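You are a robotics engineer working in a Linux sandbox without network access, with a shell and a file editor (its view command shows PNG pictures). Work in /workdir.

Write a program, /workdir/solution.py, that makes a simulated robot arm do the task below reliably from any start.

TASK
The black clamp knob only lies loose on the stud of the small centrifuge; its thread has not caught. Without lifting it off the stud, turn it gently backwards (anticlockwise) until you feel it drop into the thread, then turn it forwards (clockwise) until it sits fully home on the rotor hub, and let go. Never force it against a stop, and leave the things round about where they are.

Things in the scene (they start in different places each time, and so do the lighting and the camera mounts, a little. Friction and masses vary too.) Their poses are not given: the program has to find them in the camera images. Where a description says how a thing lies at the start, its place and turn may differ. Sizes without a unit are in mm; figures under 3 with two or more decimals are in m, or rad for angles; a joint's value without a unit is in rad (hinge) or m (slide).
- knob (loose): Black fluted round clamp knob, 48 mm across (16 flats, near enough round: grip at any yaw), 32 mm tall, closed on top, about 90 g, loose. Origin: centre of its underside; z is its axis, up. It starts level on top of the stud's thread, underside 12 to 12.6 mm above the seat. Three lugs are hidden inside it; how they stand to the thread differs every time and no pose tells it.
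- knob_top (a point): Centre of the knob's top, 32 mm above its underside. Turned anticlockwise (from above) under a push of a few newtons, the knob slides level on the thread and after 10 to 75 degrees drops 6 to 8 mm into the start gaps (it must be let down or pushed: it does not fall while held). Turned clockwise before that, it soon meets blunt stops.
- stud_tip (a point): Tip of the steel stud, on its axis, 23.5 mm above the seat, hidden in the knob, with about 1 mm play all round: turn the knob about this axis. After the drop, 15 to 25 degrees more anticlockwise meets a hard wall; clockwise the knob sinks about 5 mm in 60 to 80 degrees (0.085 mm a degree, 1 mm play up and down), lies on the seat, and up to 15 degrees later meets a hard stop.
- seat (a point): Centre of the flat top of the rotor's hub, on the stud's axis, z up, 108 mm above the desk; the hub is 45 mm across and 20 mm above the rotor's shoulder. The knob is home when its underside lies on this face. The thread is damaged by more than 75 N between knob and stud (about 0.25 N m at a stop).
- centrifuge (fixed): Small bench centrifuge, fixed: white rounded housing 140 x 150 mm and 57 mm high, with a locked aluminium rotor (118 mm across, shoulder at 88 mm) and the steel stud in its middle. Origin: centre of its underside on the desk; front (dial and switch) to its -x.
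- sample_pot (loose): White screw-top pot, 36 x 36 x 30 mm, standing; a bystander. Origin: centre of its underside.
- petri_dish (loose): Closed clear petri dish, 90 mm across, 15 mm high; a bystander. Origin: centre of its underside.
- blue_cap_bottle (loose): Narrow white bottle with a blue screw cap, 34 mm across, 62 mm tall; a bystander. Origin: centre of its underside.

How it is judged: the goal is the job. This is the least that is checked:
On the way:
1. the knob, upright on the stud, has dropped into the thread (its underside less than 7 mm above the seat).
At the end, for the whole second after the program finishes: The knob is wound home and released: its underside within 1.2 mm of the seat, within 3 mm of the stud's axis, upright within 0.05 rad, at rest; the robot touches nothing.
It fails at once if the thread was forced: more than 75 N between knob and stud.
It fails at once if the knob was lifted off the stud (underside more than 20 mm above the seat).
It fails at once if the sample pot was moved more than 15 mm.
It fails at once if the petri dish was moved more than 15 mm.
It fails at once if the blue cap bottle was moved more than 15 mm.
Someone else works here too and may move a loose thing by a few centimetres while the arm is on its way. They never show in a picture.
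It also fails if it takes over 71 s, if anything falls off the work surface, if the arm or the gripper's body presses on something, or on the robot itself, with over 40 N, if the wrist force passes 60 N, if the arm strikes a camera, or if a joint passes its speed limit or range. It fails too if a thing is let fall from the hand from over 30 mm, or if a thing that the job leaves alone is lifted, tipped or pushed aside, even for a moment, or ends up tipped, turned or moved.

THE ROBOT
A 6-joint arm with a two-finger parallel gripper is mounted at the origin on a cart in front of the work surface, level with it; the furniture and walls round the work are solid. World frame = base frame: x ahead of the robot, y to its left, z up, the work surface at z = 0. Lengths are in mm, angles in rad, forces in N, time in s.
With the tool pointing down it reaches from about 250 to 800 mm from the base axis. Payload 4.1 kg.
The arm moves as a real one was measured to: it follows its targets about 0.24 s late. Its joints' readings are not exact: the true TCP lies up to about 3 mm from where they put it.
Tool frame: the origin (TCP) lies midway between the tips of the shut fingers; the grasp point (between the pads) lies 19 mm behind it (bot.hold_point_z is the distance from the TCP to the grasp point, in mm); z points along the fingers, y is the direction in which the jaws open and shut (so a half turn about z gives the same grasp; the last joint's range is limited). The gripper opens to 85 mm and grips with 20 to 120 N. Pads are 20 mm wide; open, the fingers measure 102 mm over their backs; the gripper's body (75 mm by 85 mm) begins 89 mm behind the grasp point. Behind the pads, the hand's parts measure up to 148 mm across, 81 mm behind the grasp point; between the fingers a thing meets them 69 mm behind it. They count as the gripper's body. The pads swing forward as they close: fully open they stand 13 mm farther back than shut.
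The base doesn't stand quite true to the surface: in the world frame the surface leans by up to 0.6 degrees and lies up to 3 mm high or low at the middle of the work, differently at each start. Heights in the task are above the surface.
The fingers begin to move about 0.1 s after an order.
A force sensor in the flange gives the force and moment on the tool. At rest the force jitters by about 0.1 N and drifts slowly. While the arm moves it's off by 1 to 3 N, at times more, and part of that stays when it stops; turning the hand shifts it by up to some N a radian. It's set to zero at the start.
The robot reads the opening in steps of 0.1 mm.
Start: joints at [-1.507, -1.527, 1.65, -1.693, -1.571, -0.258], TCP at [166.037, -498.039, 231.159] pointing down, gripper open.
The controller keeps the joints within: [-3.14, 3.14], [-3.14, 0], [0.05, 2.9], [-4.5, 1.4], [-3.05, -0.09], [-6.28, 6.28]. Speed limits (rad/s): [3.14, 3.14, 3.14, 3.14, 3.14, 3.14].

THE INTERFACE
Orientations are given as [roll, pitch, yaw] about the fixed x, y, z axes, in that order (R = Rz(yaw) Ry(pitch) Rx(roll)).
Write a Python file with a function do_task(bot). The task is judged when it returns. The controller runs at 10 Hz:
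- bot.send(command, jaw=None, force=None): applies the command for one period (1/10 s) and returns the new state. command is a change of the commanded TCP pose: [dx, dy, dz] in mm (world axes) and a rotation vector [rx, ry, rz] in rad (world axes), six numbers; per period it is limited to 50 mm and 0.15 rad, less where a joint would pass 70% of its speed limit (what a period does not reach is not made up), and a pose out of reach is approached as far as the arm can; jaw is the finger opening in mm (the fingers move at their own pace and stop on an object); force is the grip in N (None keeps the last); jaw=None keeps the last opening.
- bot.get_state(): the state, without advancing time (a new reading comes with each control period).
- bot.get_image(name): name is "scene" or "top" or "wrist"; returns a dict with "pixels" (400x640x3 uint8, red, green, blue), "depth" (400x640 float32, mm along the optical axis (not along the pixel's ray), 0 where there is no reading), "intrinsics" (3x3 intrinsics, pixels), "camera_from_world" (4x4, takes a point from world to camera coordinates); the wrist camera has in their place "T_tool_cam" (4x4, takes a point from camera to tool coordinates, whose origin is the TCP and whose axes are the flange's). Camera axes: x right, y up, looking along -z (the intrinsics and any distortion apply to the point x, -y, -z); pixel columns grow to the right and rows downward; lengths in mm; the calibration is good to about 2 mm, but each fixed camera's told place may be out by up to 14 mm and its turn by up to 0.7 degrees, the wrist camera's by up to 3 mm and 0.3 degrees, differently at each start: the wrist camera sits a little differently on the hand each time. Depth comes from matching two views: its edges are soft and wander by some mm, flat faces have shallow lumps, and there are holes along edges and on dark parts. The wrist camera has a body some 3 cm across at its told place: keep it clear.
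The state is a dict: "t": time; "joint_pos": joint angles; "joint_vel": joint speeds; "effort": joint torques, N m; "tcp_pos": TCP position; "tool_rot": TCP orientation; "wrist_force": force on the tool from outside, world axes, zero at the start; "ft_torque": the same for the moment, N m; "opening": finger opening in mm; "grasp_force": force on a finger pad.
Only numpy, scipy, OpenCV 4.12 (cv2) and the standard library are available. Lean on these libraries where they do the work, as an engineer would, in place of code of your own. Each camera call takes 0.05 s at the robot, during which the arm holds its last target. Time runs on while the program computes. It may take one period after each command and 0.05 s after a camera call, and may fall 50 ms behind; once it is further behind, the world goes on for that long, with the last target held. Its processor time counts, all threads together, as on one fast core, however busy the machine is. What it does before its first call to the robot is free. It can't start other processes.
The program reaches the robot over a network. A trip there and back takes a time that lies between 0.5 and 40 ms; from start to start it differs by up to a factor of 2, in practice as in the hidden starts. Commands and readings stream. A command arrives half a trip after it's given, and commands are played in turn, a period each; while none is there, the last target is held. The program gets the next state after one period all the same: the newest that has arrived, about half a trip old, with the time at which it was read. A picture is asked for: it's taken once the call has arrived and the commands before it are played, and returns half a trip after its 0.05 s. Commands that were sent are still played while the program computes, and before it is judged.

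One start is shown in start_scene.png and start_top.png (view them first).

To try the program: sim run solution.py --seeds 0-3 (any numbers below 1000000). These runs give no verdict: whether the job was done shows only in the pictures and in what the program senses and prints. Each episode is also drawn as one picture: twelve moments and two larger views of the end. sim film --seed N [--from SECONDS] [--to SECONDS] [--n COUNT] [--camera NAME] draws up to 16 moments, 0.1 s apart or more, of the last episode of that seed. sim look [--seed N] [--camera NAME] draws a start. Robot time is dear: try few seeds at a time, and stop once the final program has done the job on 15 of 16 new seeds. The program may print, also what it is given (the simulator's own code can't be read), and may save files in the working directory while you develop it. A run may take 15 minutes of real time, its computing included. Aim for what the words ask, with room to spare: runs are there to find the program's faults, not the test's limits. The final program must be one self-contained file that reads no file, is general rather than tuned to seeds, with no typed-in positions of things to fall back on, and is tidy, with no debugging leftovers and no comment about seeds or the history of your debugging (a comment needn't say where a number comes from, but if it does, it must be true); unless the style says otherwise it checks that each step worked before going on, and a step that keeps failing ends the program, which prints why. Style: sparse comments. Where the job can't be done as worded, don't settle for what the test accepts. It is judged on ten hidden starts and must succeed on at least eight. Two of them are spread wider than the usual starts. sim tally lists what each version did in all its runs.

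View /workdir/start_scene.png

View /workdir/start_top.png

```bash
cd /workdir; ls -la; sim --help; sim run --help; sim look --help; python3 -V; nproc
```

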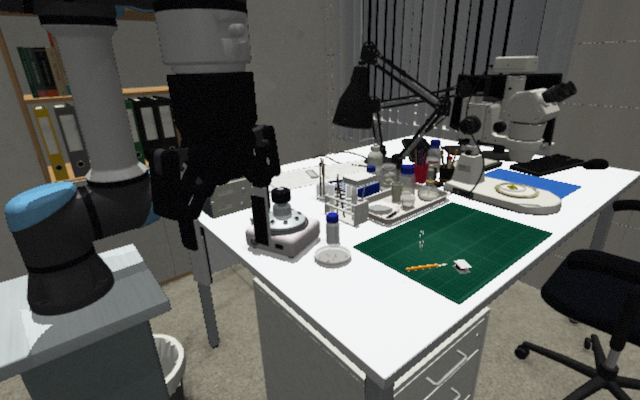

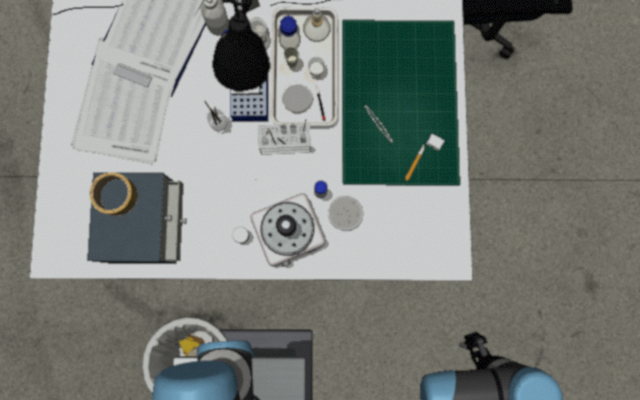

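```text
total 812
drwxr-xr-x  3 agent agent   4096 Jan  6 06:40 .
drwxr-xr-x 23 root  root    4096 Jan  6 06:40 ..
drwxr-xr-x  2 agent agent   4096 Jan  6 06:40 pics
-rw-r--r--  1 agent agent 438277 Jan  1  1970 start_scene.png
-rw-r--r--  1 agent agent 373395 Jan  1  1970 start_top.png
usage: sim [-h] {run,look,film,tally} ...

positional arguments:
  {run,look,film,tally}

options:
  -h, --help            show this help message and exit
usage: sim run [-h] [--seeds SEEDS] [--film] program

positional arguments:
  program

options:
  -h, --help     show this help message and exit
  --seeds SEEDS
  --film
usage: sim look [-h] [--seed SEED] [--camera CAMERA]

options:
  -h, --help       show this help message and exit
  --seed SEED
  --camera CAMERA
Python 3.13.15
4
```

```bash
cd /workdir; mkdir -p d; cat > cap.py <<'E'
import numpy as np, pickle, time
def do_task(bot):
    s=bot.get_state(); print(s, bot.hold_point_z, [a for a in dir(bot) if a[0]!='_'])
    im={n:bot.get_image(n) for n in ('top','scene','wrist')}
    for n in im: print(n,{k:v for k,v in im[n].items() if k not in('pixels','depth')})
    pickle.dump((s,im),open('d/cap_%d.pkl'%(time.time()*1000),'wb'))
E
sim run cap.py --seeds 0-3; ls d pics
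```

```text
seed 0: ran (1.52 s)
  peaks (forces smoothed over 0.04 s; joint_speed as a share of its limit): {'wrist_N': 0.02, 'joint_speed': 0.0}
  printed:
    {'t': 0.0, 'joint_pos': array([-1.507104, -1.527108,  1.649616, -1.6932  , -1.5708  , -0.25812 ]), 'joint_vel': array([ 1.20086932e-03, -8.08995521e-04, -3.63404741e-03, -1.01176210e-03,
           -2.88071175e-03, -8.11604905e-05]), 'effort': array([-7.82333208e-02, -2.48430003e+01, -2.29796717e+01, -2.54027131e+00,
           -9.38781675e-03,  5.75206261e-03]), 'tcp_pos': array([ 166.0349914 , -498.03335413,  231.1549386 ]), 'tool_rot': array([-3.14156957e+00,  1.01808248e-04, -1.24898400e+00]), 'wrist_force': array([0., 0., 0.]), 'ft_torque': array([-3.83993669e-05, -5.40291360e-04,  3.26827863e-04]), 'grasp_force': 0.0, 'opening': 85.38600000000001} 18.8 ['IKError', 'get_image', 'get_state', 'hold_point_z', 'send']
    top {'intrinsics': array([[573.48031739,   0.        , 315.33781375],
           [  0.        , 573.48031739, 196.69531211],
           [  0.        ,   0.        ,   1.        ]]), 'camera_from_world': array([[-3.05504085e-03, -9.99986822e-01, -4.12582470e-03,
            -1.74779762e+02],
           [ 9.90207584e-01, -3.60095710e-03,  1.39556346e-01,
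            -5.43624224e+02],
           [-1.39569364e-01, -3.65907257e-03,  9.90205536e-01,
            -1.35809855e+03],
           [ 0.00000000e+00,  0.00000000e+00,  0.00000000e+00,
             1.00000000e+00]])}
    scene {'intrinsics': array([[349.95142134,   0.        , 321.10013689],
           [  0.        , 349.95142134, 203.08535019],
           [  0.        ,   0.        ,   1.        ]]), 'camera_from_world': array([[ 7.77854221e-01, -6.27189775e-01, -3.96963186e-02,
            -5.19579615e+02],
           [ 2.62446867e-01,  2.66799377e-01,  9.27329356e-01,
            -1.87745438e+02],
           [-5.71020537e-01, -7.31745228e-01,  3.72135013e-01,
            -7.63176208e+02],
           [ 0.00000000e+00,  0.00000000e+00,  0.00000000e+00,
             1.00000000e+00]])}
    wrist {'intrinsics': array([[358.9336101 ,   0.        , 322.55666575],
           [  0.        , 358.9336101 , 201.40690134],
           [  0.        ,   0.        ,   1.        ]]), 'T_tool_cam': array([[-6.04419834e-04,  9.69268747e-01,  2.46003520e-01,
             7.43104459e+01],
           [ 9.99999781e-01,  5.19702970e-04,  4.09294370e-04,
             1.88267551e+01],
           [ 2.68867481e-04,  2.46003713e-01, -9.69268849e-01,
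            -1.87235233e+02],
           [ 0.00000000e+00,  0.00000000e+00,  0.00000000e+00,
             1.00000000e+00]])}
seed 1: ran (1.62 s, 0.11 s of it while the program computed)
  peaks (forces smoothed over 0.04 s; joint_speed as a share of its limit): {'wrist_N': 0.03, 'joint_speed': 0.0}
  printed:
    {'t': 0.0, 'joint_pos': array([-1.507104, -1.527096,  1.649604, -1.6932  , -1.5708  , -0.258096]), 'joint_vel': array([-0.00019481,  0.00073846, -0.00293444, -0.00014842,  0.00344214,
            0.00269284]), 'effort': array([ 2.29117223e-01, -2.50886997e+01, -2.29484661e+01, -2.52847208e+00,
            2.11914940e-02,  1.36051483e-02]), 'tcp_pos': array([ 166.0353157 , -498.03843893,  231.15471583]), 'tool_rot': array([-3.14156958e+00,  1.01808801e-04, -1.24900800e+00]), 'wrist_force': array([0., 0., 0.]), 'ft_torque': array([0.00626228, 0.00417462, 0.0023597 ]), 'grasp_force': 0.0, 'opening': 85.38600000000001} 18.8 ['IKError', 'get_image', 'get_state', 'hold_point_z', 'send']
    top {'intrinsics': array([[573.48031739,   0.        , 315.33781375],
           [  0.        , 573.48031739, 196.69531211],
           [  0.        ,   0.        ,   1.        ]]), 'camera_from_world': array([[-1.89063814e-02, -9.99821250e-01, -1.31230120e-04,
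            -1.73876871e+02],
           [ 9.93989393e-01, -1.88102579e-02,  1.07848324e-01,
            -5.02611752e+02],
           [-1.07831514e-01,  1.90858019e-03,  9.94167351e-01,
            -1.36138927e+03],
           [ 0.00000000e+00,  0.00000000e+00,  0.00000000e+00,
             1.00000000e+00]])}
    scene {'intrinsics': array([[349.95142134,   0.        , 321.10013689],
           [  0.        , 349.95142134, 203.08535019],
           [  0.        ,   0.        ,   1.        ]]), 'camera_from_world': array([[ 7.79405622e-01, -6.26432609e-01, -1.04433068e-02,
            -5.35162743e+02],
           [ 2.46748028e-01,  2.91596294e-01,  9.24168281e-01,
            -1.77923928e+02],
           [-5.75883918e-01, -7.22878819e-01,  3.81842802e-01,
            -7.29678942e+02],
           [ 0.00000000e+00,  0.00000000e+00,  0.00000000e+00,
             1.00000000e+00]])}
    wrist {'intrinsics': array([[358.9336101 ,   0.        , 322.55666575],
           [  0.        , 358.9336101 , 201.40690134],
           [  0.        ,   0.        ,   1.        ]]), 'T_tool_cam': array([[-6.04419834e-04,  9.69268747e-01,  2.46003520e-01,
             7.43108441e+01],
           [ 9.99999781e-01,  5.19702970e-04,  4.09294370e-04,
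             1.88228667e+01],
           [ 2.68867481e-04,  2.46003713e-01, -9.69268849e-01,
            -1.87233779e+02],
           [ 0.00000000e+00,  0.00000000e+00,  0.00000000e+00,
             1.00000000e+00]])}
seed 2: ran (1.57 s, 0.08 s of it while the program computed)
  peaks (forces smoothed over 0.04 s; joint_speed as a share of its limit): {'wrist_N': 0.02, 'joint_speed': 0.0}
  printed:
    {'t': 0.0, 'joint_pos': array([-1.507092, -1.527096,  1.649604, -1.6932  , -1.570812, -0.258096]), 'joint_vel': array([-0.00099161, -0.00139746,  0.00239443,  0.00040239,  0.00256185,
           -0.0022887 ]), 'effort': array([-1.49481120e-01, -2.48236009e+01, -2.29857139e+01, -2.54268327e+00,
           -1.14291527e-02, -1.04932650e-02]), 'tcp_pos': array([ 166.03759734, -498.03668216,  231.15471586]), 'tool_rot': array([-3.14158118e+00,  1.04871682e-04, -1.24899600e+00]), 'wrist_force': array([0., 0., 0.]), 'ft_torque': array([-9.61331657e-05,  9.09773062e-04,  6.86053909e-04]), 'grasp_force': 0.0, 'opening': 85.38600000000001} 18.8 ['IKError', 'get_image', 'get_state', 'hold_point_z', 'send']
    top {'intrinsics': array([[573.48031739,   0.        , 315.33781375],
           [  0.        , 573.48031739, 196.69531211],
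           [  0.        ,   0.        ,   1.        ]]), 'camera_from_world': array([[-3.04263704e-02, -9.99409198e-01, -1.59840913e-02,
            -1.69653248e+02],
           [ 9.89459243e-01, -3.23808572e-02,  1.41144912e-01,
            -5.35398952e+02],
           [-1.41579102e-01, -1.15210795e-02,  9.89859900e-01,
            -1.38434328e+03],
           [ 0.00000000e+00,  0.00000000e+00,  0.00000000e+00,
             1.00000000e+00]])}
    scene {'intrinsics': array([[349.95142134,   0.        , 321.10013689],
           [  0.        , 349.95142134, 203.08535019],
           [  0.        ,   0.        ,   1.        ]]), 'camera_from_world': array([[ 7.82332725e-01, -6.22853730e-01, -2.95601732e-03,
            -5.22344362e+02],
           [ 2.37900175e-01,  2.94420693e-01,  9.25591682e-01,
            -1.59123660e+02],
           [-5.75637919e-01, -7.24823900e-01,  3.78511955e-01,
            -7.59044577e+02],
           [ 0.00000000e+00,  0.00000000e+00,  0.00000000e+00,
             1.00000000e+00]])}
    wrist {'intrinsics': array([[358.9336101 ,   0.        , 322.55666575],
           [  0.        , 358.9336101 , 201.40690134],
           [  0.        ,   0.        ,   1.        ]]), 'T_tool_cam': array([[-6.04419834e-04,  9.69268747e-01,  2.46003520e-01,
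             7.43109256e+01],
           [ 9.99999781e-01,  5.19702970e-04,  4.09294370e-04,
             1.88170389e+01],
           [ 2.68867481e-04,  2.46003713e-01, -9.69268849e-01,
            -1.87231477e+02],
           [ 0.00000000e+00,  0.00000000e+00,  0.00000000e+00,
             1.00000000e+00]])}
seed 3: ran (1.56 s, 0.06 s of it while the program computed)
  peaks (forces smoothed over 0.04 s; joint_speed as a share of its limit): {'wrist_N': 0.02, 'joint_speed': 0.0}
  printed:
    {'t': 0.0, 'joint_pos': array([-1.507092, -1.527096,  1.649604, -1.6932  , -1.570788, -0.258096]), 'joint_vel': array([-0.00121654,  0.00167176,  0.00023319,  0.00171549, -0.00074903,
           -0.00165077]), 'effort': array([-2.84463940e-01, -2.50327150e+01, -2.29686642e+01, -2.51838001e+00,
           -1.78682057e-02, -2.13026929e-03]), 'tcp_pos': array([ 166.04498695, -498.03621077,  231.15471584]), 'tool_rot': array([-3.14155797e+00,  9.87459205e-05, -1.24899600e+00]), 'wrist_force': array([0., 0., 0.]), 'ft_torque': array([-0.00492995,  0.00077217,  0.00375822]), 'grasp_force': 0.0, 'opening': 85.38600000000001} 18.8 ['IKError', 'get_image', 'get_state', 'hold_point_z', 'send']
    top {'intrinsics': array([[573.48031739,   0.        , 315.33781375],
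           [  0.        , 573.48031739, 196.69531211],
           [  0.        ,   0.        ,   1.        ]]), 'camera_from_world': array([[-1.20996985e-02, -9.99923124e-01, -2.70983424e-03,
            -1.88976428e+02],
           [ 9.91037183e-01, -1.23526465e-02,  1.33013963e-01,
            -5.21310271e+02],
           [-1.33037211e-01, -1.07611765e-03,  9.91110459e-01,
            -1.37661635e+03],
           [ 0.00000000e+00,  0.00000000e+00,  0.00000000e+00,
             1.00000000e+00]])}
    scene {'intrinsics': array([[349.95142134,   0.        , 321.10013689],
           [  0.        , 349.95142134, 203.08535019],
           [  0.        ,   0.        ,   1.        ]]), 'camera_from_world': array([[ 8.01556130e-01, -5.96976210e-01,  3.35734380e-02,
            -5.14729190e+02],
           [ 1.96997165e-01,  3.16688183e-01,  9.27847354e-01,
            -1.49303702e+02],
           [-5.64535107e-01, -7.37107862e-01,  3.71445975e-01,
            -7.50807343e+02],
           [ 0.00000000e+00,  0.00000000e+00,  0.00000000e+00,
             1.00000000e+00]])}
    wrist {'intrinsics': array([[358.9336101 ,   0.        , 322.55666575],
           [  0.        , 358.9336101 , 201.40690134],
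           [  0.        ,   0.        ,   1.        ]]), 'T_tool_cam': array([[-6.04419834e-04,  9.69268747e-01,  2.46003520e-01,
             7.43116628e+01],
           [ 9.99999781e-01,  5.19702970e-04,  4.09294370e-04,
             1.88238914e+01],
           [ 2.68867481e-04,  2.46003713e-01, -9.69268849e-01,
            -1.87234426e+02],
           [ 0.00000000e+00,  0.00000000e+00,  0.00000000e+00,
             1.00000000e+00]])}
4 run
d:
cap_1799217672245.pkl
cap_1799217673147.pkl
cap_1799217673320.pkl
cap_1799217673898.pkl

pics:
```

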